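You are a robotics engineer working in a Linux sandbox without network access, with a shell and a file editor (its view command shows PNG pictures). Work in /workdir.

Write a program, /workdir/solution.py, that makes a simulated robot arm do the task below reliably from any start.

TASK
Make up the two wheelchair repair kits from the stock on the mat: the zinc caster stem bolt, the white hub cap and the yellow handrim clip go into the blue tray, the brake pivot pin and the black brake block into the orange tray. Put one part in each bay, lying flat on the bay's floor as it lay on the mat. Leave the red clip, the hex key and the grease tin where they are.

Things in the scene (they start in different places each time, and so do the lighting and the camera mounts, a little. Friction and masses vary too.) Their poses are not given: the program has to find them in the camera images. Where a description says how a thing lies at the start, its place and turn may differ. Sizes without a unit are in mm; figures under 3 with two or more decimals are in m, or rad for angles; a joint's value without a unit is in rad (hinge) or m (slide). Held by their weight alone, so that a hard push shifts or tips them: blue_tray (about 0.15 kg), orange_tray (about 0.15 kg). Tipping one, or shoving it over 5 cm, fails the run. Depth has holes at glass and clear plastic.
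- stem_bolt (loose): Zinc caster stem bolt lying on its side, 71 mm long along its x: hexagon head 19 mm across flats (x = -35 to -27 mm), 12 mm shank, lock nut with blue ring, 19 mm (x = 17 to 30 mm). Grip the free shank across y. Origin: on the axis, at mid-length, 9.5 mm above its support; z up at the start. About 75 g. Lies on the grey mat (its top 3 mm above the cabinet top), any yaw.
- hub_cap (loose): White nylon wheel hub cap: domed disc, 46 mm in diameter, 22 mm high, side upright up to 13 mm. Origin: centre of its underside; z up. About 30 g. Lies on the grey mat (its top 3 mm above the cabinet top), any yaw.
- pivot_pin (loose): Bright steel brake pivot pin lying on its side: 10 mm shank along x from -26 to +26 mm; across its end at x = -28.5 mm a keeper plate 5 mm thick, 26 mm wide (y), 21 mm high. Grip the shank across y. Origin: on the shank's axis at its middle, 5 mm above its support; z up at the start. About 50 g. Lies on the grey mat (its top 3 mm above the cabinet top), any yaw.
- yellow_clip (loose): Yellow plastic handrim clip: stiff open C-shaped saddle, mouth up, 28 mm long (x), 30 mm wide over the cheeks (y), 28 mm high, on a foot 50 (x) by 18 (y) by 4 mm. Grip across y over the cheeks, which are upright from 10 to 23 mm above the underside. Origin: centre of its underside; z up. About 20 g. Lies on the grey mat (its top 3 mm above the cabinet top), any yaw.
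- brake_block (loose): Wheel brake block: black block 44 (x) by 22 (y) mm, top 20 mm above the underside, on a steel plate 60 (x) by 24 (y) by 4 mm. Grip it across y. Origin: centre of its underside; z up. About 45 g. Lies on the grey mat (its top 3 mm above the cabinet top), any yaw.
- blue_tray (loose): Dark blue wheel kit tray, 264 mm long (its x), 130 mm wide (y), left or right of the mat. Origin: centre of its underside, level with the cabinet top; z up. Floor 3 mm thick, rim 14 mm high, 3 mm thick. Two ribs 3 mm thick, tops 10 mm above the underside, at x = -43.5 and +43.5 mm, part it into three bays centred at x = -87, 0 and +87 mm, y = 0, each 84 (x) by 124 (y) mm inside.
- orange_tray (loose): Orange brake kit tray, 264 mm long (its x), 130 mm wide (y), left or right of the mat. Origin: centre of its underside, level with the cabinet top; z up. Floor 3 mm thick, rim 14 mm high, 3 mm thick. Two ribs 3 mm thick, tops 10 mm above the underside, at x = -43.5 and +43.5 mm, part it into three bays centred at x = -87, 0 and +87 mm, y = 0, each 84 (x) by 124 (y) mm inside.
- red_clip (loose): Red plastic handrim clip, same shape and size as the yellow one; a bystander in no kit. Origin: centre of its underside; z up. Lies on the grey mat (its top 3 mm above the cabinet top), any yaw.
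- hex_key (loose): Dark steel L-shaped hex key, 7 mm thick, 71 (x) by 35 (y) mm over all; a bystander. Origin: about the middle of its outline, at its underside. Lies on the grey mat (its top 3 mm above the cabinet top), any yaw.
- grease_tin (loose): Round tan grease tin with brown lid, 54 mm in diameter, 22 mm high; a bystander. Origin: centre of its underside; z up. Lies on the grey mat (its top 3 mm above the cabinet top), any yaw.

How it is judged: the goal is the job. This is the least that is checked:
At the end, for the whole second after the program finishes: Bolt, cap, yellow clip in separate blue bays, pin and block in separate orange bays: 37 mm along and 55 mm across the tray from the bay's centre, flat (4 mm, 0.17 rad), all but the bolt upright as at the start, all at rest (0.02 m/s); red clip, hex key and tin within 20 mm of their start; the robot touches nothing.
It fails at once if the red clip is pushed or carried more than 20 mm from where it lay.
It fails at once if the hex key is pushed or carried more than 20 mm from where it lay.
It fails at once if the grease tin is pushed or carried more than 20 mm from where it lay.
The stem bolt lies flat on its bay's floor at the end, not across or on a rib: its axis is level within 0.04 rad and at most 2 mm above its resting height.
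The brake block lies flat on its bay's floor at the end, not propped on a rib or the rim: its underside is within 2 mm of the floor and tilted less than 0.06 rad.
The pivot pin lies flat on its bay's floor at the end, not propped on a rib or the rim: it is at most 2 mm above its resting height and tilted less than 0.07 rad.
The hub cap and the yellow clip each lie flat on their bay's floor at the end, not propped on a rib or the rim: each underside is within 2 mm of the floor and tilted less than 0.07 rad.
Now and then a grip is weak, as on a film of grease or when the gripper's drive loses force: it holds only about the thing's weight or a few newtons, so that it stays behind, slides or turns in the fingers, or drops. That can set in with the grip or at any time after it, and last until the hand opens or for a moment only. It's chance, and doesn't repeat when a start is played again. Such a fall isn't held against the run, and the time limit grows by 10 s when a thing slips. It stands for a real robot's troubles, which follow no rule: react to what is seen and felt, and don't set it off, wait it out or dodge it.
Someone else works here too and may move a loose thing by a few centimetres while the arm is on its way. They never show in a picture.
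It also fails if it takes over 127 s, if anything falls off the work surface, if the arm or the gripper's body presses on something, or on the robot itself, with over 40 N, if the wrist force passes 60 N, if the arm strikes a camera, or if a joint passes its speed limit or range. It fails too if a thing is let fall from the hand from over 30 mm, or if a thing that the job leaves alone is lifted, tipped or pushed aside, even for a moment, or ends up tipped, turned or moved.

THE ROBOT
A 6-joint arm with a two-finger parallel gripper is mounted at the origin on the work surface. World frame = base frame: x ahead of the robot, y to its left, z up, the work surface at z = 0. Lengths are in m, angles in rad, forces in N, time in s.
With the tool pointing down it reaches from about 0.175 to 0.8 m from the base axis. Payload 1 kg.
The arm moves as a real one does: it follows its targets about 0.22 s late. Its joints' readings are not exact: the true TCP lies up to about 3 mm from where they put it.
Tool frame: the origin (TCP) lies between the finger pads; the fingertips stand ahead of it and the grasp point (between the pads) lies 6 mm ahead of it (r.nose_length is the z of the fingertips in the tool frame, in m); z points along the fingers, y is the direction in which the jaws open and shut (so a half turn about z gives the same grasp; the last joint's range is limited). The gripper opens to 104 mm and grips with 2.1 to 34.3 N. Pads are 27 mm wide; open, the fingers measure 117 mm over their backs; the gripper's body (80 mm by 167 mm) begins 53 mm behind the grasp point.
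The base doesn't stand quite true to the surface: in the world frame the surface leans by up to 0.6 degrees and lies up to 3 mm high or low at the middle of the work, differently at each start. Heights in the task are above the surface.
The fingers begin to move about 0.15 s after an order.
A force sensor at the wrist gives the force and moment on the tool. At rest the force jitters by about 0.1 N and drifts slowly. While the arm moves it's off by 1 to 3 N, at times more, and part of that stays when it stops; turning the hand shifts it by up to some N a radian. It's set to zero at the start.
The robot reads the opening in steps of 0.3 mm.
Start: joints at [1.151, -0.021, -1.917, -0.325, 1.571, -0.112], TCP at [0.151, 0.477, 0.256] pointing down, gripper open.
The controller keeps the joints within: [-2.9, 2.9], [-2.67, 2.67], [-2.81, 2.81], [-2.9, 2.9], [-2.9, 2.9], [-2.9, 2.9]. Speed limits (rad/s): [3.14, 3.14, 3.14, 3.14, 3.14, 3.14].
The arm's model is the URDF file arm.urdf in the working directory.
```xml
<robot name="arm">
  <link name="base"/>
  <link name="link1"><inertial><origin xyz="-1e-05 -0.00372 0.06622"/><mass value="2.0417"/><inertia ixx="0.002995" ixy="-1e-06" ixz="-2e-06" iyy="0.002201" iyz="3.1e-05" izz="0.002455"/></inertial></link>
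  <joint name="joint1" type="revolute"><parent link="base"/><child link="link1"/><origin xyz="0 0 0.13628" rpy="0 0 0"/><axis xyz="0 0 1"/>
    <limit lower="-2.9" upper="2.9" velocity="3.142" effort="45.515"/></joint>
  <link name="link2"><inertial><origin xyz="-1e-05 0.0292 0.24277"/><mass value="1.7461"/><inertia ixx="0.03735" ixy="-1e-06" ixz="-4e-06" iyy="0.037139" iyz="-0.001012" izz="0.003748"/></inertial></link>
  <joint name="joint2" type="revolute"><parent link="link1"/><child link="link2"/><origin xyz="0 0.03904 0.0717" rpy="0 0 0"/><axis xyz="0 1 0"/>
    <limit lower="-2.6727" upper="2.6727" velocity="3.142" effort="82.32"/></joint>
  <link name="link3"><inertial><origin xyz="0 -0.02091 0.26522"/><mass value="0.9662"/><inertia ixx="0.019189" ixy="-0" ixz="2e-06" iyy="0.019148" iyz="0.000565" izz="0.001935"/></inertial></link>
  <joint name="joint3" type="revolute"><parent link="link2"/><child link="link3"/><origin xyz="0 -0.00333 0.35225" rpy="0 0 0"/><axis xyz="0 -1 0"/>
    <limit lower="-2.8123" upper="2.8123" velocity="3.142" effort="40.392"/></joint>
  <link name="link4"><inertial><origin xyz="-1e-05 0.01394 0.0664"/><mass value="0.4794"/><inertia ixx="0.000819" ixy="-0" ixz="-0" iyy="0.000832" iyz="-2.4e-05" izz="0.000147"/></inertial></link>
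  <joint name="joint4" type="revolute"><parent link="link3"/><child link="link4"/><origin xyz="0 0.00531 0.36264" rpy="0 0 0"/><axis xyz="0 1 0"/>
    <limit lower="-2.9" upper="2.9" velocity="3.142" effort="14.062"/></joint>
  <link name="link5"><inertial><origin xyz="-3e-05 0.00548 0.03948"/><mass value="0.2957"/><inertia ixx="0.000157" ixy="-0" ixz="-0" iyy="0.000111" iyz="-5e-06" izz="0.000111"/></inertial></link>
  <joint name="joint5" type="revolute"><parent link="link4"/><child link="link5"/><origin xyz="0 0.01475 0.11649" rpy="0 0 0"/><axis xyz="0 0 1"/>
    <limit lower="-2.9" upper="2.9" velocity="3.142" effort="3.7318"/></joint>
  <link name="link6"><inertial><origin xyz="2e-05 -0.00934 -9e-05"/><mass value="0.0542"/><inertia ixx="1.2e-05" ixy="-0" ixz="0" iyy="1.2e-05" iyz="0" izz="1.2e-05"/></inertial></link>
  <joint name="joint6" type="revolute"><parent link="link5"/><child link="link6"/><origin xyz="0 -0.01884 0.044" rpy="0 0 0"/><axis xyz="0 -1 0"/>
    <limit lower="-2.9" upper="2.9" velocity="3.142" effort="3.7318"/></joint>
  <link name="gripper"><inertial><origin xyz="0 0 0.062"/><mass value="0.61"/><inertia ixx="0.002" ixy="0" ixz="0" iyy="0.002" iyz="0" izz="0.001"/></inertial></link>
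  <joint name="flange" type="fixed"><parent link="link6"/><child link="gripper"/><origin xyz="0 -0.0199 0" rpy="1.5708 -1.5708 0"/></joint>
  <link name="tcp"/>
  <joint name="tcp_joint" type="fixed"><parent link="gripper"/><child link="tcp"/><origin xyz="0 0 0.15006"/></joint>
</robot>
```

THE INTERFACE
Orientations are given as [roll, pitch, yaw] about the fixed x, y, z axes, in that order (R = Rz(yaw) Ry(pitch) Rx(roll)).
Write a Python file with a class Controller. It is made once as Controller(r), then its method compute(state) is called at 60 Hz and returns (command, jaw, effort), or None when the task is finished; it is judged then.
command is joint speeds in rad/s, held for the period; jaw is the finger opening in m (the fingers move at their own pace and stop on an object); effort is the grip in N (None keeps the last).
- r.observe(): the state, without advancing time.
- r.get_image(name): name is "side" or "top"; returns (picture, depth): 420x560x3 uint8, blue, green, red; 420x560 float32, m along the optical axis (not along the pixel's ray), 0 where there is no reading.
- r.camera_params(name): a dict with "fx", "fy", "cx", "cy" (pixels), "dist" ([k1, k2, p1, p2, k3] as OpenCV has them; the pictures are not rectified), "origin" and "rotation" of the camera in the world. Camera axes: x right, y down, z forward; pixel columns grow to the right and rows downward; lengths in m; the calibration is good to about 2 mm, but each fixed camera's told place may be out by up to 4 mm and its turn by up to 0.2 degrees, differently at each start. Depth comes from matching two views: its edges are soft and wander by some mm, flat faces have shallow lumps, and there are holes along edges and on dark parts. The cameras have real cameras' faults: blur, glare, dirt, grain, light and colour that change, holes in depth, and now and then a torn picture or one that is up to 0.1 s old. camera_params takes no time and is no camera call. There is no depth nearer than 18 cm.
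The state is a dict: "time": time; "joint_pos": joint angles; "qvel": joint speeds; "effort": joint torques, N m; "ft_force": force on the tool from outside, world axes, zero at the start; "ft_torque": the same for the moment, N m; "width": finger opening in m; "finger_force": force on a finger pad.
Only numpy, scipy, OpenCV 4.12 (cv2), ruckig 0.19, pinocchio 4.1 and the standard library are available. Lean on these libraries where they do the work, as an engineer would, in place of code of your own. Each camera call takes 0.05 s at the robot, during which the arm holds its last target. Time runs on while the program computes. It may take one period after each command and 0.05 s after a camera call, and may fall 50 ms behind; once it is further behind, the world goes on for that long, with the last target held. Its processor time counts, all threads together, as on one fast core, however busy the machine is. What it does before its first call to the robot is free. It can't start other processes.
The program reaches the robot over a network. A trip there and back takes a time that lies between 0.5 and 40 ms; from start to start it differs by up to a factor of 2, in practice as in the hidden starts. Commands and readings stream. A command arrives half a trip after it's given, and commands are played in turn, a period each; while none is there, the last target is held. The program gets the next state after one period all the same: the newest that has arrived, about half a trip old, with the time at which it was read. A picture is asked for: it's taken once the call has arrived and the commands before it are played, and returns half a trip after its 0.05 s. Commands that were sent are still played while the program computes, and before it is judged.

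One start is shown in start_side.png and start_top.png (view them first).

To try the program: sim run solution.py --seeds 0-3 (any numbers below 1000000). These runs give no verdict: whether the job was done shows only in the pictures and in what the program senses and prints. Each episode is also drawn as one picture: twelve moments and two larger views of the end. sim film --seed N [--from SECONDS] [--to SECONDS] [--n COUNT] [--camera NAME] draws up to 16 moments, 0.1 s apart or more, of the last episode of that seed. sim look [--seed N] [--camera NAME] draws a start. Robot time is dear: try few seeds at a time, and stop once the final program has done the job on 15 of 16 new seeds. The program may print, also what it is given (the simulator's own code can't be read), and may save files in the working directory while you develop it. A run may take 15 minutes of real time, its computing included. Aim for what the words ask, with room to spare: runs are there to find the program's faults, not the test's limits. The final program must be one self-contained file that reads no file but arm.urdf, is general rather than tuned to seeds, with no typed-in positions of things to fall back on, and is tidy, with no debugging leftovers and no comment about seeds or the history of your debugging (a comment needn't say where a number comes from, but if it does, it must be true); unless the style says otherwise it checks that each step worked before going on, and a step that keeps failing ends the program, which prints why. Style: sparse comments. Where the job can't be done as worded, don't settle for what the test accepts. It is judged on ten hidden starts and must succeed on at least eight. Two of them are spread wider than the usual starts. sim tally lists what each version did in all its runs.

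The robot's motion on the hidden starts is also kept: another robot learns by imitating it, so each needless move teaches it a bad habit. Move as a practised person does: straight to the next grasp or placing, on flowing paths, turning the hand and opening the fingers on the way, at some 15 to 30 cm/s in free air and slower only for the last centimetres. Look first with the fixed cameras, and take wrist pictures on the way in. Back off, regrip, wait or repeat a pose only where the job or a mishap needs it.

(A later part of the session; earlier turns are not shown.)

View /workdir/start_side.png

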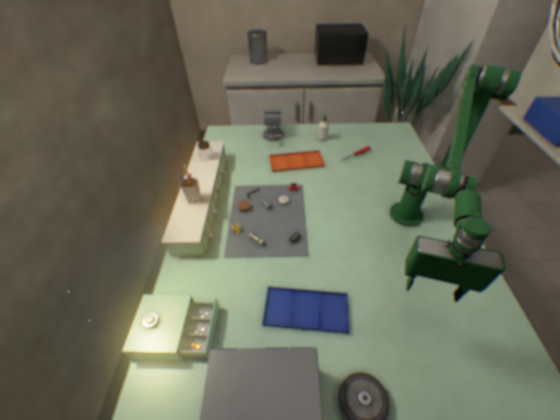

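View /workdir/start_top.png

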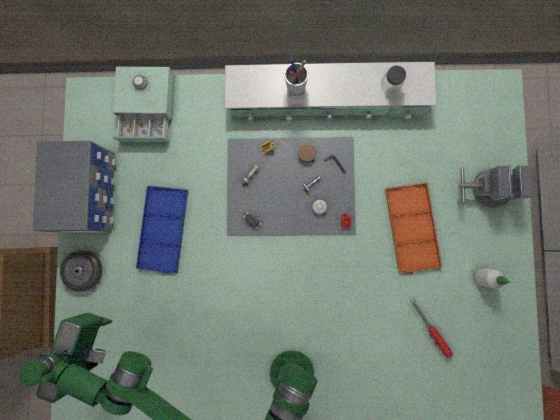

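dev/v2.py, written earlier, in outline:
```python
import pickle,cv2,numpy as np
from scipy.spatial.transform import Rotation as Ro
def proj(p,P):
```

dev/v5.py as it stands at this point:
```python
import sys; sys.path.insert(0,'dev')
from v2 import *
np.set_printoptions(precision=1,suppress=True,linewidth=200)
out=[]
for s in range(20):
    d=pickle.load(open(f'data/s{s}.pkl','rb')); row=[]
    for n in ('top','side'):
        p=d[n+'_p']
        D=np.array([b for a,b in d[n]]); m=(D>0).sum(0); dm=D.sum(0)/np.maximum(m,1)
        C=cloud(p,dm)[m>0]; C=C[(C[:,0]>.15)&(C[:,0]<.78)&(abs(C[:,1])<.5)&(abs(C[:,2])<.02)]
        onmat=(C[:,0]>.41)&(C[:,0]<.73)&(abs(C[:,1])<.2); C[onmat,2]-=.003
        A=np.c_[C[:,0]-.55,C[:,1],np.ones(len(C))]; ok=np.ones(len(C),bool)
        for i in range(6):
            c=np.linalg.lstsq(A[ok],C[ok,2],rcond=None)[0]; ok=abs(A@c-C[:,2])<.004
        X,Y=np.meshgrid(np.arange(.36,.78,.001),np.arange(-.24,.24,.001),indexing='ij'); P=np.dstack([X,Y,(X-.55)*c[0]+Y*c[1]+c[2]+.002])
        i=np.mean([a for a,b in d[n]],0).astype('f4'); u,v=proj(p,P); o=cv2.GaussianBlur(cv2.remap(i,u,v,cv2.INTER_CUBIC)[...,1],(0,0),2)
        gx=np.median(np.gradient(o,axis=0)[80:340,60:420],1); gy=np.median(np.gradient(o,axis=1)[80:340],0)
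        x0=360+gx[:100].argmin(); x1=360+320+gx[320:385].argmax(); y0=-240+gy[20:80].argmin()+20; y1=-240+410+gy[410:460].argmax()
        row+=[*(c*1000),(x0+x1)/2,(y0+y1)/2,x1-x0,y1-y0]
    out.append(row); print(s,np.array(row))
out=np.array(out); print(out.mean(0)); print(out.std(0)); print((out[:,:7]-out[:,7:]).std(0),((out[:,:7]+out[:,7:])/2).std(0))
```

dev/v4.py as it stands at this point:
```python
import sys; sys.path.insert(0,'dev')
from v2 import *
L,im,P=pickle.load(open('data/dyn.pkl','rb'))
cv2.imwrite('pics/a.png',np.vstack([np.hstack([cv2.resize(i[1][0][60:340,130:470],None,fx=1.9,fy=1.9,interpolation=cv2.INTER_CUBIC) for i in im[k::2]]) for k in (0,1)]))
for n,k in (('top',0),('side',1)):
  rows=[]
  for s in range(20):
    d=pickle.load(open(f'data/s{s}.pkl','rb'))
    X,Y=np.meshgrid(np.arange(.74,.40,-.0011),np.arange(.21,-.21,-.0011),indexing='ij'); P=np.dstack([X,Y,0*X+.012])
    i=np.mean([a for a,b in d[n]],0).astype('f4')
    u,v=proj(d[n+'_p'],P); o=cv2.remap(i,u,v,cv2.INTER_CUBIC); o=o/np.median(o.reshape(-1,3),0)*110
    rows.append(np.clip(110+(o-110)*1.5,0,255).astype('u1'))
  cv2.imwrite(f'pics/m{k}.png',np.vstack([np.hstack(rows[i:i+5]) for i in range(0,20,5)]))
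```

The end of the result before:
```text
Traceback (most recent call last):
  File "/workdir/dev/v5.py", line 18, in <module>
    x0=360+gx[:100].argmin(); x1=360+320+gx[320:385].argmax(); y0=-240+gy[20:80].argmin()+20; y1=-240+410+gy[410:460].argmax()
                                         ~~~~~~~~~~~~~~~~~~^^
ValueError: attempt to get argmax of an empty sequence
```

```bash
cd /workdir; sed -i 's/axis=0)\[80:340,60:420\]/axis=0)[:,60:420]/' dev/v5.py; python3 dev/v5.py
```

```text
0 [ -0.1   6.6   6.6 576.    1.  310.  400.   -2.3   7.    1.7 571.5   4.  309.  398. ]
1 [ -9.6   3.6  -2.5 570.5   6.5 311.  401.  -10.5   0.2   1.3 572.5   4.  309.  400. ]
2 [  5.2   6.8  -0.7 578.5   0.5 311.  401.    6.1   8.1  -3.3 580.    4.  310.  400. ]
3 [ 10.8   1.1   1.5 573.5  -2.  311.  400.   10.   -0.    1.8 572.5   2.  309.  402. ]
4 [ -7.   -1.9   3.5 570.   -1.  310.  400.   -7.   -0.5  -2.8 574.    0.5 310.  401. ]
5 [ -0.4   8.7   0.  572.    0.  310.  400.    1.8  11.3  -2.  574.5   1.  305.  394. ]
6 [ -7.6  -1.2  -2.3 572.5  -1.5 313.  403.   -5.    0.4   4.6 573.5   5.5 309.  399. ]
7 [  7.3   7.5   3.5 571.   -2.  310.  400.    6.1   8.6   5.3 573.5   5.5 307.  397. ]
8 [ -3.5   0.2  -8.2 575.5  -1.5 313.  403.   -5.3  -2.    1.1 571.5  -3.5 309.  403. ]
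9 [ -6.3  -3.9   1.5 578.    1.5 310.  399.   -8.    0.1 -12.6 576.    0.  312.  402. ]
10 [ -8.    6.   -1.3 574.   -1.  312.  402.   -8.4   5.9  -0.8 572.    6.  310.  400. ]
11 [  1.1  -4.2   1.1 568.   -0.5 308.  399.    2.3  -2.2  -2.9 577.    0.  310.  400. ]
12 [  9.   -2.6   2.2 573.5   2.  311.  400.    7.5  -5.2   8.3 574.    9.5 308.  399. ]
13 [ -2.8   2.    0.3 575.5   1.  311.  402.   -9.1   3.6   0.8 570.5   2.  309.  400. ]
14 [  4.7  -4.4  -1.9 571.    3.5 312.  403.    6.4  -5.3   3.1 573.5   5.5 305.  395. ]
15 [ -0.9   9.    3.3 571.    2.  310.  400.   -0.1   7.9  -1.4 570.    8.  310.  398. ]
16 [ -0.4  -6.   -0.8 571.5  -3.  313.  402.    0.8  -4.9   8.9 576.5   3.  309.  398. ]
17 [  0.7   9.8   2.2 568.5   4.5 311.  399.    3.6   5.5   0.7 573.5  -2.  311.  402. ]
18 [ 10.    4.2  -3.2 574.5   2.  311.  402.   10.3   4.7  -0.2 573.    7.  308.  396. ]
19 [  5.3   6.7  -3.8 576.    4.5 312.  401.    7.    5.8  -1.9 578.    0.  312.  402. ]
[  0.4   2.4   0.  573.    0.8 311.  400.9   0.3   2.4   0.5 573.9   3.1 309.1 399.3]
[6.1 5.  3.2 2.9 2.5 1.2 1.3 6.6 4.9 4.5 2.5 3.3 1.8 2.4]
[2.1 2.1 5.6 3.4 4.  2.2 2.9] [6.3 4.9 2.7 2.1 2.1 1.1 1.3]
```

```bash
cd /workdir; cat > dev/v6.py <<'E'
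import sys; sys.path.insert(0,'dev')
from v2 import *
import pinocchio as pin
np.set_printoptions(precision=2,suppress=True,linewidth=200)
L,im,P=pickle.load(open('data/dyn.pkl','rb'))
q=np.array([l['joint_pos'] for l in L[:325]]); c=np.array([l['qc'] for l in L[:325]])
for d in range(4,11):
  for tau in (.06,.08,.1,.12,.14):
    m=q[0].copy(); e=[]
    for i in range(160):
        m+=((c[i-d] if i>=d else q[0])-m)*(1-np.exp(-1/60/tau)); e.append(q[i]-m)
    e=np.array(e)[20:]
    if e.std(0).mean()<.004: print(d,tau,e.mean(0)*1000,e.std(0)*1000)
M=pin.buildModelFromUrdf('arm.urdf'); D=M.createData(); o=np.zeros((700,1500,3),'u1')
for k in (0,1,4,5):
    n,(I,Z),q=im[k]; pin.framesForwardKinematics(M,D,q); T=D.oMf[M.getFrameId('tcp')]
    C=(cloud(P[n],Z)[Z>0]-T.translation)@T.rotation; col=I[Z>0]; ok=(abs(C[:,:2])<.12).all(1)&(C[:,2]<.025)&(C[:,2]>-.25)
    for p,cc in zip(C[ok],col[ok]):
        for j,(a,b) in enumerate(((p[0],p[2]+.1),(p[1],p[2]+.1),(p[0],p[1]))): cv2.circle(o,(int(250+500*j+a*2000),int(400+b*2000)),2,[min(255,int(x*2)) for x in cc],-1)
for i in range(0,1500,100): cv2.line(o,(i+50,0),(i+50,700),(90,90,90)); cv2.line(o,(0,i),(1500,i),(90,90,90))
cv2.imwrite('pics/a.png',o)
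E
python3 dev/v6.py
```

View /workdir/pics/a.png

View /workdir/pics/film_21_2.png

```text
5 0.14 [ 4.35 -0.89  3.81 -1.33 -2.02  5.52] [5.31 3.88 4.02 3.06 1.79 5.9 ]
6 0.14 [-1.91 -1.37 -0.61 -5.27 -2.02 -0.74] [3.04 1.34 0.98 0.49 1.79 1.84]
7 0.12 [-0.66 -1.25  0.31 -4.46 -2.02  0.51] [1.25 1.36 0.72 0.89 1.79 1.28]
7 0.14 [-8.17 -1.86 -5.05 -9.23 -2.03 -7.  ] [6.56 2.29 4.33 2.98 1.79 4.91]
8 0.1 [ 0.59 -1.13  1.22 -3.66 -2.02  1.76] [1.08 2.22 2.08 1.89 1.79 2.67]
8 0.12 [-6.92 -1.74 -4.13 -8.42 -2.02 -5.75] [5.71 2.23 4.11 2.94 1.79 4.4 ]
9 0.08 [ 1.83 -1.02  2.12 -2.86 -2.01  3.01] [2.49 3.2  3.34 2.81 1.79 4.21]
9 0.1 [-5.68 -1.62 -3.22 -7.61 -2.02 -4.5 ] [5.24 2.65 4.25 3.15 1.79 4.47]
10 0.06 [ 3.06 -0.91  3.01 -2.07 -2.01  4.23] [3.85 4.1  4.44 3.61 1.8  5.61]
10 0.08 [-4.44 -1.51 -2.32 -6.81 -2.01 -3.26] [5.09 3.26 4.58 3.48 1.79 4.9 ]
/workdir/dev/v6.py:19: RuntimeWarning: overflow encountered in scalar multiply
  for j,(a,b) in enumerate(((p[0],p[2]+.1),(p[1],p[2]+.1),(p[0],p[1]))): cv2.circle(o,(int(250+500*j+a*2000),int(400+b*2000)),2,[min(255,int(x*2)) for x in cc],-1)
```

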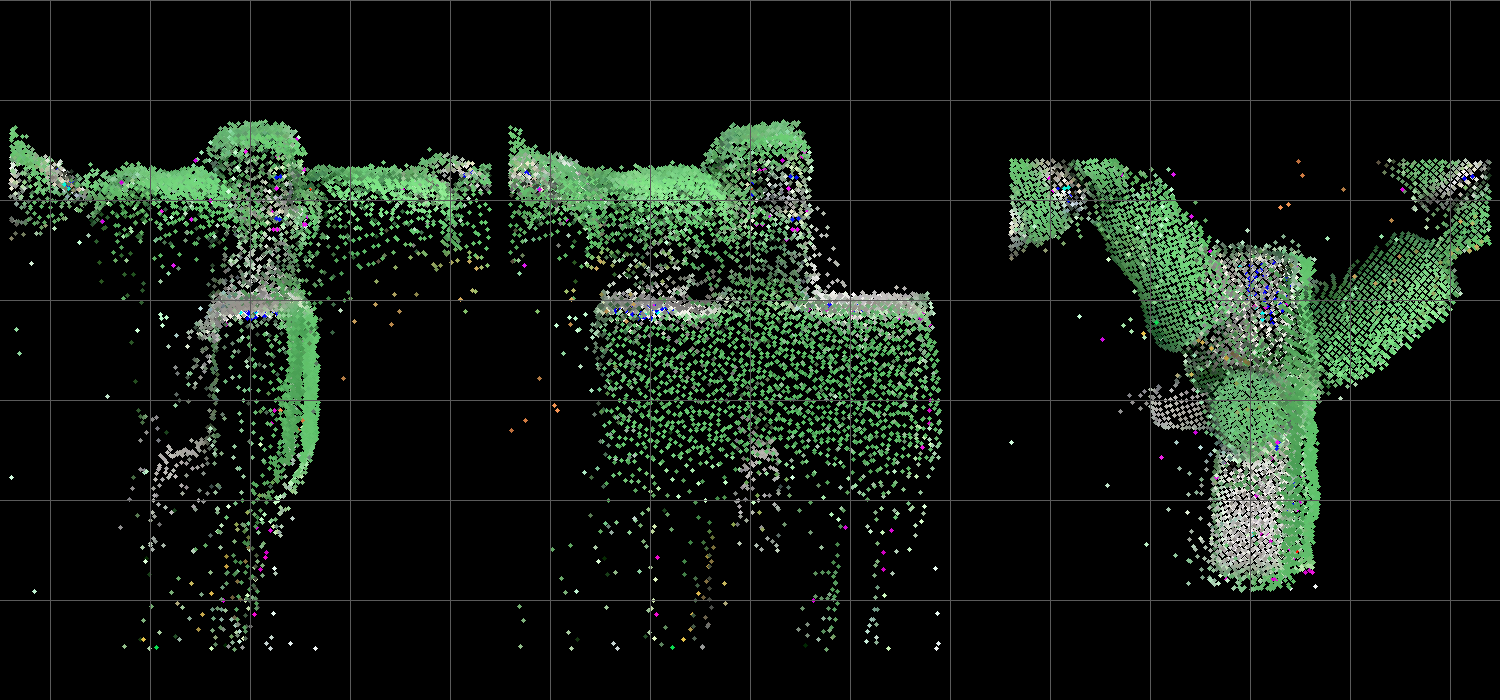

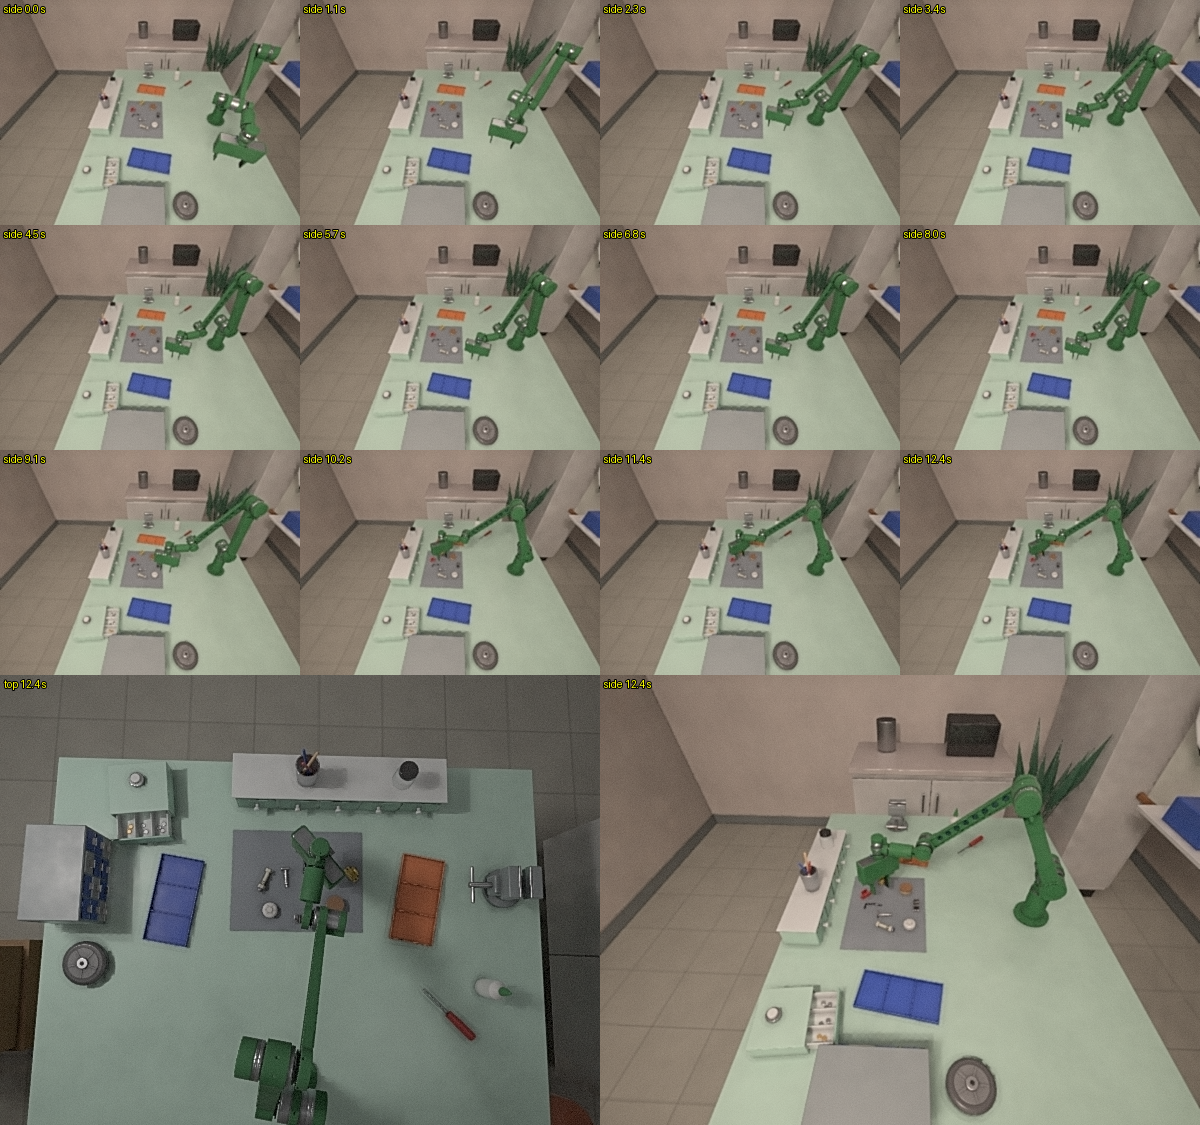

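```bash
cd /workdir; cat > dev/p1.py <<'E'
"""Make up the two wheelchair repair kits from the stock on the mat."""
from collections import deque, namedtuple

import cv2
import numpy as np
import pinocchio as pin
import ruckig

cv2.setNumThreads(1)

MM = 0.001
DT = 1 / 60

# Pictures are rectified onto a grid that lies MID above the work surface.
CELL = 2.5 * MM
CORNER = np.array([0.15, -0.62])
GRID = (280, 496)
MID = 12 * MM
TALL = 45 * MM
# Log BGR to lightness, redness and blueness; hue counts more because shadows leave it alone.
OPPONENT = np.float32([[1 / 3, 1 / 3, 1 / 3], [0, -1.2, 1.2], [1.2, -0.6, -0.6]])

FLOOR = 3 * MM
BAYS = (-87 * MM, 0.0, 87 * MM)
BAY_HALF = np.array([42, 62]) * MM

Prism = namedtuple("Prism", "outline low high tone")
Fit = namedtuple("Fit", "pose score")


class GiveUp(Exception):
    pass


def turned(points, angle):
    c, s = np.cos(angle), np.sin(angle)
    return np.asarray(points) @ np.array([[c, s], [-s, c]])


def to_world(pose, points):
    return pose[:2] + turned(points, pose[2])


def to_local(pose, points):
    return turned(points - pose[:2], -pose[2])


def wrap(angle, period):
    return (angle + period / 2) % period - period / 2


def box(x0, x1, width, low, high, tone=1.0, y=0.0):
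    y0, y1 = y - width / 2, y + width / 2
    return Prism(np.array([[x0, y0], [x1, y0], [x1, y1], [x0, y1]]) * MM, low * MM, high * MM, tone)


def disc(diameter, low, high):
    a = np.linspace(0, 2 * np.pi, 20, endpoint=False)
    return Prism(np.c_[np.cos(a), np.sin(a)] * diameter / 2 * MM, low * MM, high * MM, 1.0)


def blur(image, sigma):
    return cv2.GaussianBlur(image, (0, 0), sigma)


def fill(canvas, cells, value):
    hull = cv2.convexHull(np.round(cells[:, ::-1] * 16).astype(np.int32))
    cv2.fillConvexPoly(canvas, hull, value, shift=4)


def crop(image, centre, half):
    i, j = (centre - CORNER) / CELL
    return cv2.getRectSubPix(image, (2 * half + 1, 2 * half + 1), (j, i))


def vertex(a, b, c):
    """Where the parabola through three samples peaks, relative to the middle one."""
    return float(np.clip((c - a) / max(2 * (2 * b - a - c), 1e-9), -0.5, 0.5))


class Thing:
    """A shape made of prisms. Colour is in OPPONENT terms, relative to the mat's grey."""

    def __init__(self, name, prisms, colour, period=np.pi, relief=0.0, base=FLOOR, shiny=False):
        self.name, self.prisms = name, sorted(prisms, key=lambda p: p.high)
        self.colour, self.period = np.float32(colour), period
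        self.relief, self.base, self.shiny = relief, base, shiny
        self.corners = np.vstack([p.outline for p in prisms])
        self.radius = np.linalg.norm(self.corners, axis=1).max()
        self.turns = max(1, round(period * self.radius / (5 * MM)))
        self.pose = None
        self.usual = {}
        self.templates = {}

    def template(self, camera, turn, near):
        """Matched filters for the colour and the height that the camera would see."""
        lean = np.round(camera.lean(near), 1)
        key = (camera.name, turn % self.turns, *lean)
        if key not in self.templates:
            half = int((self.radius + 26 * MM) / CELL)
            fine = np.zeros((4 * half + 2, 4 * half + 2, 2), np.float32)
            for p in self.prisms:
                outline = turned(p.outline, turn * self.period / self.turns)
                low, high = ((outline + lean * (z + self.base - MID)) * 2 / CELL + 2 * half + 0.5
                             for z in (p.low, p.high))
                fill(fine, np.vstack([low, high]), (p.tone, (p.low + p.high) / 2))
                fill(fine, high, (p.tone, p.high))
            tone, height = cv2.split(cv2.resize(fine, None, fx=0.5, fy=0.5, interpolation=cv2.INTER_AREA))
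            filters = []
            for ideal, surround in ((blur(tone, camera.softness), 2.5), (blur(height, 1.5), 4.0)):
                kernel = ideal - blur(ideal, surround)
                filters.append(kernel / np.sum(kernel * ideal))
            self.templates[key] = cv2.merge(filters)
        return self.templates[key]

    def draw(self, canvas, camera, value, pose=None):
        pose = self.pose if pose is None else pose
        lean = camera.lean(pose[:2])
        for p in self.prisms:
            outline = to_world(pose, p.outline) - CORNER
            fill(canvas, np.vstack([outline + lean * (z + self.base - MID) for z in (p.low, p.high)]) / CELL, value)

    def edge_points(self, above):
        edges = [np.linspace(a, b, int(np.linalg.norm(b - a) / (4 * MM)) + 2)
                 for p in self.prisms if p.high + self.base > above
                 for a, b in zip(p.outline, np.roll(p.outline, 1, axis=0))]
        return to_world(self.pose, np.vstack(edges + [np.zeros((0, 2))]))


class Tray(Thing):
    def __init__(self, name, colour):
        rims = [box(-132, 132, 3, 0, 14, y=y) for y in (-63.5, 63.5)]
        ends = [box(x - 1.5, x + 1.5, 130, 0, 14) for x in (-130.5, 130.5)]
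        ribs = [box(x - 1.5, x + 1.5, 124, 0, 10) for x in (-43.5, 43.5)]
        super().__init__(name, [box(-132, 132, 130, 0, 3)] + rims + ends + ribs, colour, base=0.0)

    def bay_of(self, part):
        """The bay that holds all of the part, clear of ribs and rim, or None."""
        corners = to_local(self.pose, to_world(part.pose, part.corners))
        return next((x for x in BAYS if (abs(corners - [x, 0]) < BAY_HALF).all()), None)


class Part(Thing):
    """A kit part, gripped across its y at x = grip_x, fingertips grip_z above its support."""

    def __init__(self, name, prisms, colour, tray, width, grip_z, grip_x=0.0, **looks):
        super().__init__(name, prisms, colour, **looks)
        self.tray, self.width, self.grip_z, self.grip_x = tray, width * MM, grip_z * MM, grip_x * MM
        self.tries = 0


class Camera:
    def __init__(self, name, params, softness, trust):
        self.name, self.softness, self.trust = name, softness, trust
        self.origin = np.array(params["origin"], float)
        self.rotation = pin.rpy.rpyToMatrix(*params["rotation"])
        self.matrix = np.array([[params["fx"], 0, params["cx"]], [0, params["fy"], params["cy"]], [0, 0, 1]])
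        self.dist = np.array(params["dist"], float)
        pixels = cv2.initUndistortRectifyMap
        grid = np.float32(np.dstack(np.meshgrid(np.arange(560), np.arange(420)))).reshape(-1, 1, 2)
        rays = cv2.undistortPoints(grid, self.matrix, self.dist).reshape(420, 560, 2)
        self.rays = np.float32(np.dstack([rays, np.ones((420, 560))]) @ self.rotation.T)

    def lean(self, xy):
        """How far a point seems to shift on the grid, per unit of its height."""
        return (xy - self.origin[:2]) / (self.origin[2] - MID)

    def cloud(self, depth):
        points = (self.rays * depth[..., None])[depth > 0] + self.origin
        cells = (points[:, :2] - CORNER) / CELL
        return points[((cells > 0) & (cells < GRID)).all(axis=1)]

    def fit_surface(self, depth):
        """The work surface z = a x + b y + c as this camera's depth has it."""
        points = self.cloud(depth)[::5]
        terms = np.c_[points[:, :2], np.ones(len(points))]
        self.plane = np.zeros(3)
        for band in (25, 10, 5, 4):
            near = abs(terms @ self.plane - points[:, 2]) < band * MM
            self.plane = np.linalg.lstsq(terms[near], points[near, 2], rcond=None)[0]
        normal = np.r_[-self.plane[:2], 1]
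        self.descent = np.float32(self.rays @ normal)
        self.altitude = np.float32(self.origin @ normal - self.plane[2])

    def rectify_onto(self, plane):
        a, b, c = plane
        grid_to_world = np.array([[0, CELL, CORNER[0]], [CELL, 0, CORNER[1]], [0, 0, 1]])
        lift = np.array([[1, 0, 0], [0, 1, 0], [a, b, c + MID]]) - np.outer(self.origin, [0, 0, 1])
        grid_to_camera = self.rotation.T @ lift @ grid_to_world
        self.maps = cv2.initUndistortRectifyMap(self.matrix, self.dist, np.linalg.inv(grid_to_camera),
                                                np.eye(3), GRID[::-1], cv2.CV_32FC1)


class View:
    """One camera's picture on the grid: colour, height and what the arm leaves in sight."""

    LOG = np.log(np.arange(256, dtype=np.float32) + 12)

    def __init__(self, camera, picture, depth):
        self.camera = camera
        self.colour = cv2.transform(cv2.LUT(cv2.remap(picture, *camera.maps, cv2.INTER_LINEAR), self.LOG), OPPONENT)
        read = np.float32(depth > 0)
        height = (camera.altitude + camera.descent * depth) * read
        height, read = (cv2.remap(a, *camera.maps, cv2.INTER_LINEAR) for a in (height, read))
        self.height = blur(height, 0.8) / np.maximum(blur(read, 0.8), 0.05)
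        hidden = np.uint8((abs(self.height) > TALL) | (blur(read, 3) < 0.2))
        hidden[[0, -1]] = hidden[:, [0, -1]] = 1
        self.clear = np.float32(cv2.dilate(hidden, np.ones((5, 5), np.uint8)) == 0)

    def separate(self, mat, trays):
        """Take the bench, the mat and the trays out of the picture, leaving what lies on them."""
        layers = np.zeros(GRID, np.uint8)
        for k, thing in enumerate([mat] + trays):
            thing.draw(layers, self.camera, k + 1)
        flat = (self.clear > 0) & (self.height < 10 * MM)
        colour, layer, flat = self.colour[2::4, 2::4], layers[2::4, 2::4], flat[2::4, 2::4]
        ground, tones = np.empty_like(self.colour), []
        for k in range(2 + len(trays)):
            own = flat & (layer == k)
            tones.append(np.median(colour[own if own.any() else layer == k], axis=0))
            field = rest = colour - tones[k]
            field = np.zeros_like(rest)
            for spread in (0.2, 0.08, 0.05):
                weight = own / (1 + cv2.transform((rest - field) ** 2, np.ones((1, 3))) / spread ** 2) ** 2
                field = blur(rest * weight[..., None], 2) / (blur(weight, 2) + 1e-3)[..., None]
            cv2.copyTo(cv2.resize(field + tones[k], GRID[::-1]), np.uint8(layers == k), ground)
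        self.contrast = self.colour - blur(ground, self.camera.softness)
        self.backdrop = np.float32(tones - tones[1])[layers]
        seams = np.float32(cv2.morphologyEx(layers, cv2.MORPH_GRADIENT, np.ones((3, 3), np.uint8)) > 0)
        self.sure = 1 - np.minimum(1.8 * blur(seams, 1.5 * self.camera.softness), 0.9)

    def evidence(self, thing, others, centre, half):
        """Weighted colour and height evidence for a small thing, in a window of the grid."""
        taken = np.zeros(GRID, np.uint8)
        for other in others:
            other.draw(taken, self.camera, 1)
        free = crop(self.clear * (cv2.dilate(taken, np.ones((3, 3), np.uint8)) == 0), centre, half)
        seen, expected = crop(self.contrast, centre, half), thing.colour - crop(self.backdrop, centre, half)
        dot, seen2, expected2 = (cv2.transform(a, np.ones((1, 3))) for a in (seen * expected, seen ** 2, expected ** 2))
        share = dot / (expected2 + 0.01) * dot ** 2 / (seen2 * expected2 + 1e-6)
        if thing.shiny and self.camera.name == "side":
            share = abs(share)
        tone = np.clip(share, -0.6, 1.1) * crop(self.sure, centre, half)
        height = np.clip(crop(self.height, centre, half), -5 * MM, thing.prisms[-1].high + 8 * MM) - FLOOR
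        return cv2.merge([tone * free * self.camera.trust, height * free * thing.relief])

    def sight(self, thing, pose=None):
        """The share of the thing that the arm does not hide."""
        mask = np.zeros(GRID, np.uint8)
        thing.draw(mask, self.camera, 1, pose)
        return cv2.mean(self.clear, mask)[0]


def match(thing, windows, centre, turns, climb=False):
    """The best pose over the given turns; windows pairs each camera with its evidence."""
    maps = {}

    def peak(turn):
        if turn not in maps:
            maps[turn] = sum(cv2.matchTemplate(evidence, thing.template(camera, turn, centre), cv2.TM_CCORR)
                             for camera, evidence in windows)
        return maps[turn].max()

    turn = max(turns, key=peak)
    while max(peak(turn - 1), peak(turn + 1)) > peak(turn):
        turn = max(turn - 1, turn + 1, key=peak)
    scores = np.pad(maps[turn], 1, mode="reflect")
    i, j = np.add(np.unravel_index(maps[turn].argmax(), maps[turn].shape), 1)
    cell = np.array([i + vertex(*scores[i - 1:i + 2, j]), j + vertex(*scores[i, j - 1:j + 2])])
    yaw = (turn + vertex(peak(turn - 1), peak(turn), peak(turn + 1))) * thing.period / thing.turns
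    return Fit(np.r_[centre + (cell - len(scores) // 2) * CELL, yaw], float(peak(turn)))


class Scene:
    """Where everything is, as far as the two fixed cameras can tell."""

    def __init__(self, r):
        self.cameras = {"top": Camera("top", r.camera_params("top"), 0.7, 1.0),
                        "side": Camera("side", r.camera_params("side"), 1.3, 0.5)}
        blue, orange = Tray("blue tray", (0, -0.1, 0.75)), Tray("orange tray", (0, 0.7, -0.7))
        self.trays = [blue, orange]
        clip = [box(-25, 25, 18, 0, 4), box(-14, 14, 22, 4, 10),
                box(-14, 14, 6, 8, 28, y=-12), box(-14, 14, 6, 8, 28, y=12)]
        cap = Part("hub cap", [disc(46, 0, 14), disc(38, 14, 19), disc(24, 19, 22)], (0.45, 0, 0),
                   blue, width=46, grip_z=4, period=0.0, relief=0.5)
        yellow = Part("yellow clip", clip, (0, 0.15, -0.85), blue, width=30, grip_z=6, relief=0.2)
        block = Part("brake block", [box(-30, 30, 24, 0, 4, 0.4), box(-22, 22, 22, 4, 20)], (-0.4, 0, 0),
                     orange, width=22, grip_z=6, relief=0.7)
        bolt = Part("stem bolt", [box(-35, -27, 21, 0, 18), box(-27, 17, 11, 4, 15), box(17, 27, 21, 0, 18),
                                  box(27, 30, 18, 1, 17, 0), box(30, 36, 11, 4, 15, 0)], (0.35, 0.05, -0.2),
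                    blue, width=12, grip_z=3.5, grip_x=-5, period=2 * np.pi, relief=0.3)
        pivot = Part("pivot pin", [box(-26, 26, 8, 1, 9), box(-31, -26, 26, 0, 21, 0.7)], (0.25, 0, 0),
                     orange, width=10, grip_z=1.5, grip_x=-3, period=2 * np.pi, relief=0.2, shiny=True)
        tin = Thing("grease tin", [disc(54, 0, 22)], (-0.2, 0.4, -0.55), period=0.0, relief=0.5)
        red = Thing("red clip", clip, (-0.5, 0.9, -0.5), relief=0.2)
        key = Thing("hex key", [box(-35.5, 35.5, 7, 0, 7, y=-14), box(28.5, 35.5, 35, 0, 7)], (-0.6, 0, 0),
                    period=2 * np.pi)
        self.parts = [pivot, block, bolt, cap, yellow]
        # The plainest to see come first, so that none is mistaken for a fainter one.
        self.things = [tin, cap, red, yellow, bolt, block, key, pivot]

    def survey(self, frames):
        still = {name: average(shots) for name, shots in frames.items()}
        for name, camera in self.cameras.items():
            camera.fit_surface(still[name][1])
        top, side = self.cameras.values()
        # Depth tells the surface's lean well but its height only roughly, so that is drawn towards zero.
        self.plane = (top.plane + side.plane) / 2
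        middle = CORNER + np.array(GRID) * CELL / 2
        self.plane[2] -= 0.65 * self.surface(middle)
        for camera in (top, side):
            camera.rectify_onto(self.plane)

        views = [View(camera, *still[name]) for name, camera in self.cameras.items()]
        self.find_mat(views[0])
        # The cameras disagree by some mm; both are moved to a weighted mean of where they see the mat.
        seen = [self.locate_sheet(self.mat, [view], 20 * MM).pose for view in views]
        self.mat.pose = seen[0] + (seen[1] - seen[0]) * [0.5, 0.35, 0]
        for camera, pose in zip((top, side), seen):
            camera.origin[:2] += (self.mat.pose - pose)[:2]
            camera.rectify_onto(self.plane)

        views = [View(camera, *still[name]) for name, camera in self.cameras.items()]
        for tray in self.trays:
            self.find_tray(tray, views)
        for view in views:
            view.separate(self.mat, self.trays)
        reach = self.mat.corners.max()
        for thing in self.things:
            thing.pose = self.locate(thing, views, self.mat.pose[:2], reach, within=self.mat).pose
        for thing in self.things:
            thing.pose, thing.score = self.locate(thing, views, thing.pose[:2], 10 * MM)
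            thing.usual = {v.camera.name: self.locate(thing, [v], thing.pose[:2], 5 * MM, thing.pose[2]) for v in views}
        self.views=views

    def surface(self, xy):
        return self.plane[:2] @ xy + self.plane[2]

    def find_mat(self, view):
        light, red, blue = cv2.split(blur(view.colour, 1.5))
        pallor = light - 2 * red
        flat = (view.clear > 0) & (abs(view.height) < 12 * MM)
        hue = np.hypot(red - np.median(red[flat]), blue - np.median(blue[flat]))
        flat &= hue < 0.4
        grey = cv2.normalize(pallor, None, 0, 255, cv2.NORM_MINMAX, cv2.CV_8U, np.uint8(flat))
        level = cv2.threshold(grey[flat], 0, 255, cv2.THRESH_OTSU)[0]
        pose, size = largest_rectangle(flat & (grey <= level))
        self.mat = Thing("mat", [box(-size[0] / 2 / MM, size[0] / 2 / MM, size[1] / MM, 0, 3)], (-1, 0.6, 0), base=0.0)
        self.mat.pose = pose

    def find_tray(self, tray, views):
        tray.pose, size = largest_rectangle(views[0].hue_evidence(tray) > 0)
        tray.size=size
        tray.pose, tray.score = self.locate_sheet(tray, views, 30 * MM)

    def locate_sheet(self, thing, views, reach):
        half = int((thing.radius + 26 * MM) / CELL) + int(reach / CELL)
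        windows = []
        for view in views:
            tone = crop(view.hue_evidence(thing), thing.pose[:2], half) * view.camera.trust
            windows.append((view.camera, cv2.merge([tone, np.zeros_like(tone)])))
        return match(thing, windows, thing.pose[:2], [round(thing.pose[2] * thing.turns / thing.period)])

    def locate(self, thing, views, centre, reach, yaw=None, within=None):
        half = int((thing.radius + 26 * MM) / CELL) + int(reach / CELL)
        others = [t for t in self.things if t is not thing and t.pose is not None]
        windows = [(view.camera, view.evidence(thing, others, centre, half)) for view in views]
        if within is not None:
            for camera, evidence in windows:
                mask = np.zeros(GRID, np.float32); within.draw(mask, camera, 1)
                evidence *= crop(cv2.dilate(mask, np.ones((9, 9))), centre, half)[..., None]
        turns = range(0, thing.turns, 2) if yaw is None or not thing.period else [round(yaw * thing.turns / thing.period)]
        return match(thing, windows, centre, turns)


def hue_evidence(self, thing):
    """From -0.5 where the picture has the bench's colour to 0.5 where it has the thing's."""
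    bench = np.median(self.colour[::8, ::8][self.clear[::8, ::8] > 0], axis=0)
    share = cv2.transform(self.colour - bench, thing.colour[None]) / (thing.colour @ thing.colour)
    if isinstance(thing, Tray):
        return (np.clip(share * 2 - 0.5, 0, 1) - 0.5) * self.clear
    return share * self.clear
View.hue_evidence = hue_evidence


def largest_rectangle(mask):
    """Pose and size (long side first) of the rectangle round the largest patch in the mask."""
    mask = cv2.morphologyEx(np.uint8(mask), cv2.MORPH_OPEN, np.ones((5, 5), np.uint8))
    patches = cv2.findContours(mask, cv2.RETR_EXTERNAL, cv2.CHAIN_APPROX_SIMPLE)[0]
    if not patches:
        raise GiveUp("the mat or a tray is not in the picture")
    corners = cv2.boxPoints(cv2.minAreaRect(max(patches, key=cv2.contourArea)))[:, ::-1] * CELL + CORNER
    short, long = sorted(np.diff(corners[:3], axis=0), key=np.linalg.norm)
    return np.r_[corners.mean(axis=0), np.arctan2(long[1], long[0])], np.linalg.norm([long, short], axis=1) + CELL


def average(shots):
    """One picture and depth from three; the median leaves out a torn one."""
    (a, b, c), depths = zip(*shots)
    picture = np.maximum(np.minimum(a, b), np.minimum(np.maximum(a, b), c))
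    return picture, sum(depths) / np.maximum(sum(np.float32(d > 0) for d in depths), 1)
E
cat > dev/t1.py <<'E'
import sys,time,pickle; sys.path.insert(0,'dev')
from p1 import *
np.set_printoptions(precision=2,suppress=True,linewidth=200)
class R:
    def __init__(s,d): s.d=d
    def camera_params(s,n): return s.d[n+'_p']
def overlay(sc,v,z=3,sl=(slice(100,240),slice(160,336))):
    im=np.clip(np.exp(cv2.transform(v.colour,np.linalg.inv(OPPONENT)))-12,0,255); im=np.clip(im*120/np.median(im[sl]),0,255).astype('u1')
    im=cv2.resize(im,None,fx=z,fy=z,interpolation=cv2.INTER_CUBIC)
    for t in sc.things+sc.trays+[sc.mat]:
        if t.pose is None: continue
        for p in t.prisms[-2:] if t in sc.things and t.name!='stem bolt' else t.prisms:
            o=(to_world(t.pose,p.outline)+v.camera.lean(t.pose[:2])*(p.high+t.base-MID)-CORNER)/CELL
            cv2.polylines(im,[np.int32(((o[:,::-1]+.5)*z-.5)*16)],True,(0,255,0),1,cv2.LINE_AA,4)
    return im[sl[0].start*z:sl[0].stop*z,sl[1].start*z:sl[1].stop*z][::-1,::-1]
if __name__=='__main__':
  ims=[];ims2=[];cols={}
  for s in range(20):
    d=pickle.load(open(f'data/s{s}.pkl','rb')); t=time.time(); sc=Scene(R(d)); t1=time.time(); sc.survey({n:d[n][:3] for n in ('top','side')})
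    print(s,'%.2f %.2f'%(t1-t,time.time()-t1),sc.mat.pose*1000,sc.mat.corners.max(0)*2000,[(t.size*1000,round(t.score,2)) for t in sc.trays])
    print('   ',' '.join('%s %.2f/%.2f %.0f,%.0f'%(t.name.split()[0],t.usual['top'].score,t.usual['side'].score,np.linalg.norm((t.usual['top'].pose-t.pose)[:2])*1e3,np.linalg.norm((t.usual['side'].pose-t.pose)[:2])*1e3) for t in sc.things))
    for t in sc.things+sc.trays:
        for v in sc.views:
            m=np.zeros(GRID,'u1'); t.draw(m,v.camera,1); m=cv2.erode(m,np.ones((3,3)))
            cols.setdefault((t.name,v.camera.name),[]).append((v.contrast+v.backdrop)[m>0].mean(0))
    ims.append(overlay(sc,sc.views[0])); ims2.append(overlay(sc,sc.views[0],2,(slice(60,240),slice(30,466))))
  for k,v in cols.items(): print(k,np.median(v,0),np.std(v,0))
  cv2.imwrite('pics/a.png',np.vstack([np.hstack(ims[i:i+4]) for i in range(0,20,4)]))
  cv2.imwrite('pics/b.png',np.vstack([np.hstack(ims2[i:i+2]) for i in range(0,12,2)]))
E
OPENBLAS_NUM_THREADS=1 python3 dev/t1.py
```

```text
0 0.06 1.68 [ 573.73    0.83 1570.05] [397.5 310. ] [(array([264.34, 131.35]), 1.1), (array([265.73, 136.27]), 1.23)]
    grease 0.99/0.81 1,2 hub 1.07/0.68 1,4 red 0.29/0.54 1,0 yellow 0.43/0.58 1,1 stem 0.86/0.54 0,3 brake 0.78/0.88 1,3 hex 0.82/0.24 0,3 pivot 1.11/0.23 1,5
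1 0.07 1.48 [ 571.67    3.98 1571.31] [397.5 310. ] [(array([265.91, 134.88]), 1.16), (array([264.65, 133.67]), 1.27)]
    grease 1.03/0.72 1,2 hub 1.19/0.74 1,2 red 0.86/0.54 1,2 yellow 0.83/0.59 0,1 stem 0.98/0.43 1,6 brake 1.18/0.93 1,4 hex 0.70/0.23 0,2 pivot 0.14/0.30 4,5
2 0.05 1.47 [ 579.34    1.56 1571.25] [402.5 310. ] [(array([264.76, 133.62]), 1.28), (array([267.03, 136.89]), 1.25)]
    grease 1.13/0.71 0,3 hub 1.21/0.72 0,1 red 0.86/0.48 1,5 yellow 0.82/0.48 1,5 stem 0.80/0.46 0,0 brake 1.32/0.81 2,5 hex 0.79/0.19 0,5 pivot 0.97/0.18 1,6
3 0.06 1.42 [ 572.62   -1.79 1570.17] [395. 310.] [(array([264.94, 134.15]), 1.24), (array([267.67, 137.2 ]), 1.43)]
    grease 1.03/0.85 1,2 hub 1.04/0.68 0,2 red 0.74/0.58 1,1 yellow 0.74/0.53 0,1 stem 0.80/0.42 1,4 brake 1.27/0.86 2,5 hex 0.82/0.31 1,3 pivot 0.72/0.44 0,2
4 0.04 1.32 [ 572.01    0.97 1565.38] [412.5 315. ] [(array([265.52, 133.12]), 0.97), (array([269.47, 133.85]), 1.03)]
    grease 1.08/0.29 1,5 hub 1.14/0.30 1,5 red 0.90/0.33 1,6 yellow 0.80/0.23 1,6 stem 0.76/0.10 0,7 brake 1.22/0.39 3,7 hex 0.79/-0.01 0,6 pivot 0.65/0.40 1,5
5 0.06 1.49 [ 572.91    0.19 1567.93] [395.  307.5] [(array([264.19, 135.81]), 1.04), (array([264.07, 136.97]), 1.21)]
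    grease 1.06/0.73 1,3 hub 1.23/0.71 1,5 red 0.84/0.46 1,3 yellow 0.85/0.50 1,1 stem 0.98/0.46 0,2 brake 1.39/1.01 2,6 hex 0.84/0.28 0,2 pivot 0.02/0.60 3,2
6 0.06 1.51 [ 573.15   -1.01 1573.01] [400.  312.5] [(array([265.73, 134.77]), 1.31), (array([267.91, 134.21]), 1.22)]
    grease 1.05/0.81 1,5 hub 1.21/0.74 1,3 red 0.94/0.52 0,1 yellow 0.85/0.56 0,0 stem 0.83/0.36 1,4 brake 1.28/0.93 2,6 hex 0.86/0.30 0,1 pivot 0.30/0.55 2,5
7 0.07 4.67 [ 607.26 -150.26 1556.23] [687.11 395.37] [(array([266.26, 134.05]), 1.16), (array([270.45, 133.87]), 1.32)]
    grease 0.99/0.73 1,2 hub 0.90/0.65 1,2 red 0.93/0.48 1,4 yellow 0.82/0.42 1,3 stem 0.85/0.50 0,2 brake 1.32/0.93 1,5 hex 0.73/0.23 1,6 pivot 0.76/0.24 2,7
8 0.06 1.68 [ 572.74   -3.73 1568.02] [402.5 310. ] [(array([266.71, 135.02]), 1.18), (array([268.34, 134.66]), 1.09)]
    grease 1.09/0.68 1,2 hub 1.18/0.57 1,4 red 0.89/0.37 1,2 yellow 0.81/0.40 1,2 stem 0.88/0.28 1,2 brake 1.09/0.90 1,3 hex 0.94/0.19 0,3 pivot 1.02/0.35 1,7
9 0.05 1.67 [ 577.23    3.14 1568.74] [395.  307.5] [(array([265.26, 136.1 ]), 1.14), (array([263.48, 131.55]), 1.12)]
    grease 1.03/0.68 0,1 hub 1.14/0.75 0,2 red 0.73/0.50 0,1 yellow 0.74/0.55 1,1 stem 0.82/0.41 0,2 brake 1.18/0.97 1,2 hex 0.64/0.29 1,2 pivot 0.71/0.26 0,0
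10 0.06 1.69 [ 573.36    0.73 1567.29] [400. 310.] [(array([266.79, 133.37]), 1.24), (array([266.99, 136.15]), 1.25)]
    grease 1.14/0.75 1,3 hub 1.15/0.68 0,3 red 0.88/0.50 0,2 yellow 0.84/0.43 0,1 stem 0.92/0.41 1,5 brake 1.14/1.00 1,2 hex 0.61/0.24 1,3 pivot 1.13/0.54 0,2
11 0.06 1.69 [ 572.71   -0.45 1574.03] [397.5 302.5] [(array([263.51, 130.76]), 0.97), (array([261.96, 130.51]), 0.84)]
    grease 0.94/0.72 1,3 hub 1.07/0.60 0,2 red 0.56/0.53 0,0 yellow 0.67/0.43 0,1 stem 0.67/0.42 1,5 brake 1.03/0.99 1,1 hex 0.61/0.16 0,3 pivot 0.24/0.29 1,6
12 0.05 1.38 [ 573.58    2.36 1569.96] [397.5 310. ] [(array([264.19, 131.93]), 0.9), (array([265.79, 135.73]), 1.28)]
    grease 1.09/0.66 0,0 hub 1.11/0.35 1,5 red 0.84/0.38 0,1 yellow 0.85/0.24 0,2 stem 0.80/0.23 1,5 brake 1.38/0.80 1,3 hex 0.76/0.20 1,2 pivot 1.26/0.33 0,6
13 0.05 1.36 [ 573.14    0.52 1570.23] [400.  312.5] [(array([265.59, 134.05]), 1.19), (array([261.37, 125.07]), 0.95)]
    grease 0.95/0.80 1,1 hub 1.09/0.74 0,2 red 0.81/0.52 1,2 yellow 0.59/0.62 0,1 stem 0.73/0.42 1,4 brake 1.35/1.11 2,5 hex 0.76/0.25 0,3 pivot 0.33/0.54 1,5
14 0.05 1.33 [ 572.41    2.11 1573.58] [395. 310.] [(array([264.71, 133.  ]), 0.96), (array([266.4 , 134.39]), 1.23)]
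    grease 0.99/0.68 1,3 hub 0.92/0.51 1,5 red 0.89/0.49 0,1 yellow 0.72/0.37 0,1 stem 0.78/0.34 1,4 brake 1.09/0.99 1,2 hex 0.82/0.26 0,1 pivot 0.48/0.32 2,7
15 0.05 1.17 [ 571.28    2.8  1573.1 ] [400. 310.] [(array([265.24, 135.55]), 1.25), (array([263.46, 132.41]), 0.95)]
    grease 1.01/0.55 1,4 hub 1.00/0.41 0,1 red 0.84/0.37 0,1 yellow 0.75/0.24 0,0 stem 0.67/0.25 1,4 brake 1.39/0.89 0,1 hex 0.80/0.24 0,2 pivot 0.71/0.25 0,7
16 0.05 1.29 [ 573.33   -3.74 1567.78] [400.  312.5] [(array([262.62, 131.93]), 0.82), (array([266.25, 135.79]), 1.27)]
    grease 1.03/0.57 0,5 hub 1.07/0.53 1,5 red 0.84/0.41 1,6 yellow 0.80/0.38 1,3 stem 0.73/0.23 1,5 brake 1.23/0.90 2,5 hex 0.67/0.26 1,3 pivot 1.25/0.41 1,6
17 0.06 1.51 [ 571.5     1.67 1571.29] [400. 310.] [(array([264.37, 133.37]), 1.24), (array([264.93, 134.28]), 1.12)]
    grease 1.05/0.82 1,1 hub 1.23/0.67 0,1 red 0.82/0.42 0,2 yellow 0.88/0.46 0,1 stem 0.78/0.46 0,3 brake 1.36/1.04 2,5 hex 0.87/0.24 0,2 pivot 0.98/0.37 0,5
18 0.07 1.28 [ 573.94    3.08 1570.45] [392.5 307.5] [(array([267.26, 132.24]), 1.03), (array([266.5 , 132.59]), 1.22)]
    grease 1.01/0.70 0,2 hub 1.30/0.58 0,2 red 0.85/0.49 1,1 yellow 0.79/0.48 1,2 stem 0.84/0.40 0,2 brake 1.05/0.97 1,1 hex 0.88/0.20 1,0 pivot 0.04/0.35 3,4
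19 0.05 1.66 [ 576.09    2.18 1572.18] [397.5 310. ] [(array([257.64, 131.26]), 0.65), (array([264.72, 136.23]), 1.36)]
    grease 1.01/0.56 0,1 hub 1.18/0.58 1,5 red 0.85/0.38 1,5 yellow 0.85/0.33 1,3 stem 0.84/0.30 0,6 brake 1.21/0.80 0,1 hex 0.69/0.27 0,1 pivot 0.18/0.35 1,5
('grease tin', 'top') [-0.19  0.31 -0.44] [0.02 0.02 0.04]
('grease tin', 'side') [-0.24  0.3  -0.43] [0.04 0.05 0.08]
('hub cap', 'top') [ 0.32  0.05 -0.08] [0.03 0.01 0.01]
('hub cap', 'side') [ 0.27  0.05 -0.09] [0.11 0.01 0.02]
('red clip', 'top') [-0.52  0.91 -0.49] [0.12 0.19 0.1 ]
('red clip', 'side') [-0.43  0.75 -0.39] [0.09 0.16 0.08]
('yellow clip', 'top') [-0.1   0.16 -0.78] [0.06 0.05 0.12]
('yellow clip', 'side') [-0.11  0.15 -0.7 ] [0.08 0.05 0.17]
('stem bolt', 'top') [ 0.15  0.05 -0.13] [0.04 0.01 0.02]
('stem bolt', 'side') [ 0.05  0.06 -0.15] [0.11 0.02 0.04]
('brake block', 'top') [-0.4   0.03 -0.05] [0.08 0.01 0.01]
('brake block', 'side') [-0.4   0.03 -0.04] [0.09 0.02 0.02]
('hex key', 'top') [-0.56  0.    0.02] [0.07 0.01 0.01]
('hex key', 'side') [-0.29  0.01  0.01] [0.07 0.01 0.01]
('pivot pin', 'top') [ 0.14  0.02 -0.03] [0.16 0.03 0.02]
('pivot pin', 'side') [-0.12  0.01 -0.02] [0.13 0.02 0.02]
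('blue tray', 'top') [-0.36 -0.18  0.68] [0.14 0.05 0.12]
('blue tray', 'side') [-0.32 -0.2   0.68] [0.08 0.06 0.14]
('orange tray', 'top') [-0.14  0.61 -0.75] [0.1  0.08 0.12]
('orange tray', 'side') [-0.15  0.62 -0.8 ] [0.11 0.08 0.12]
```

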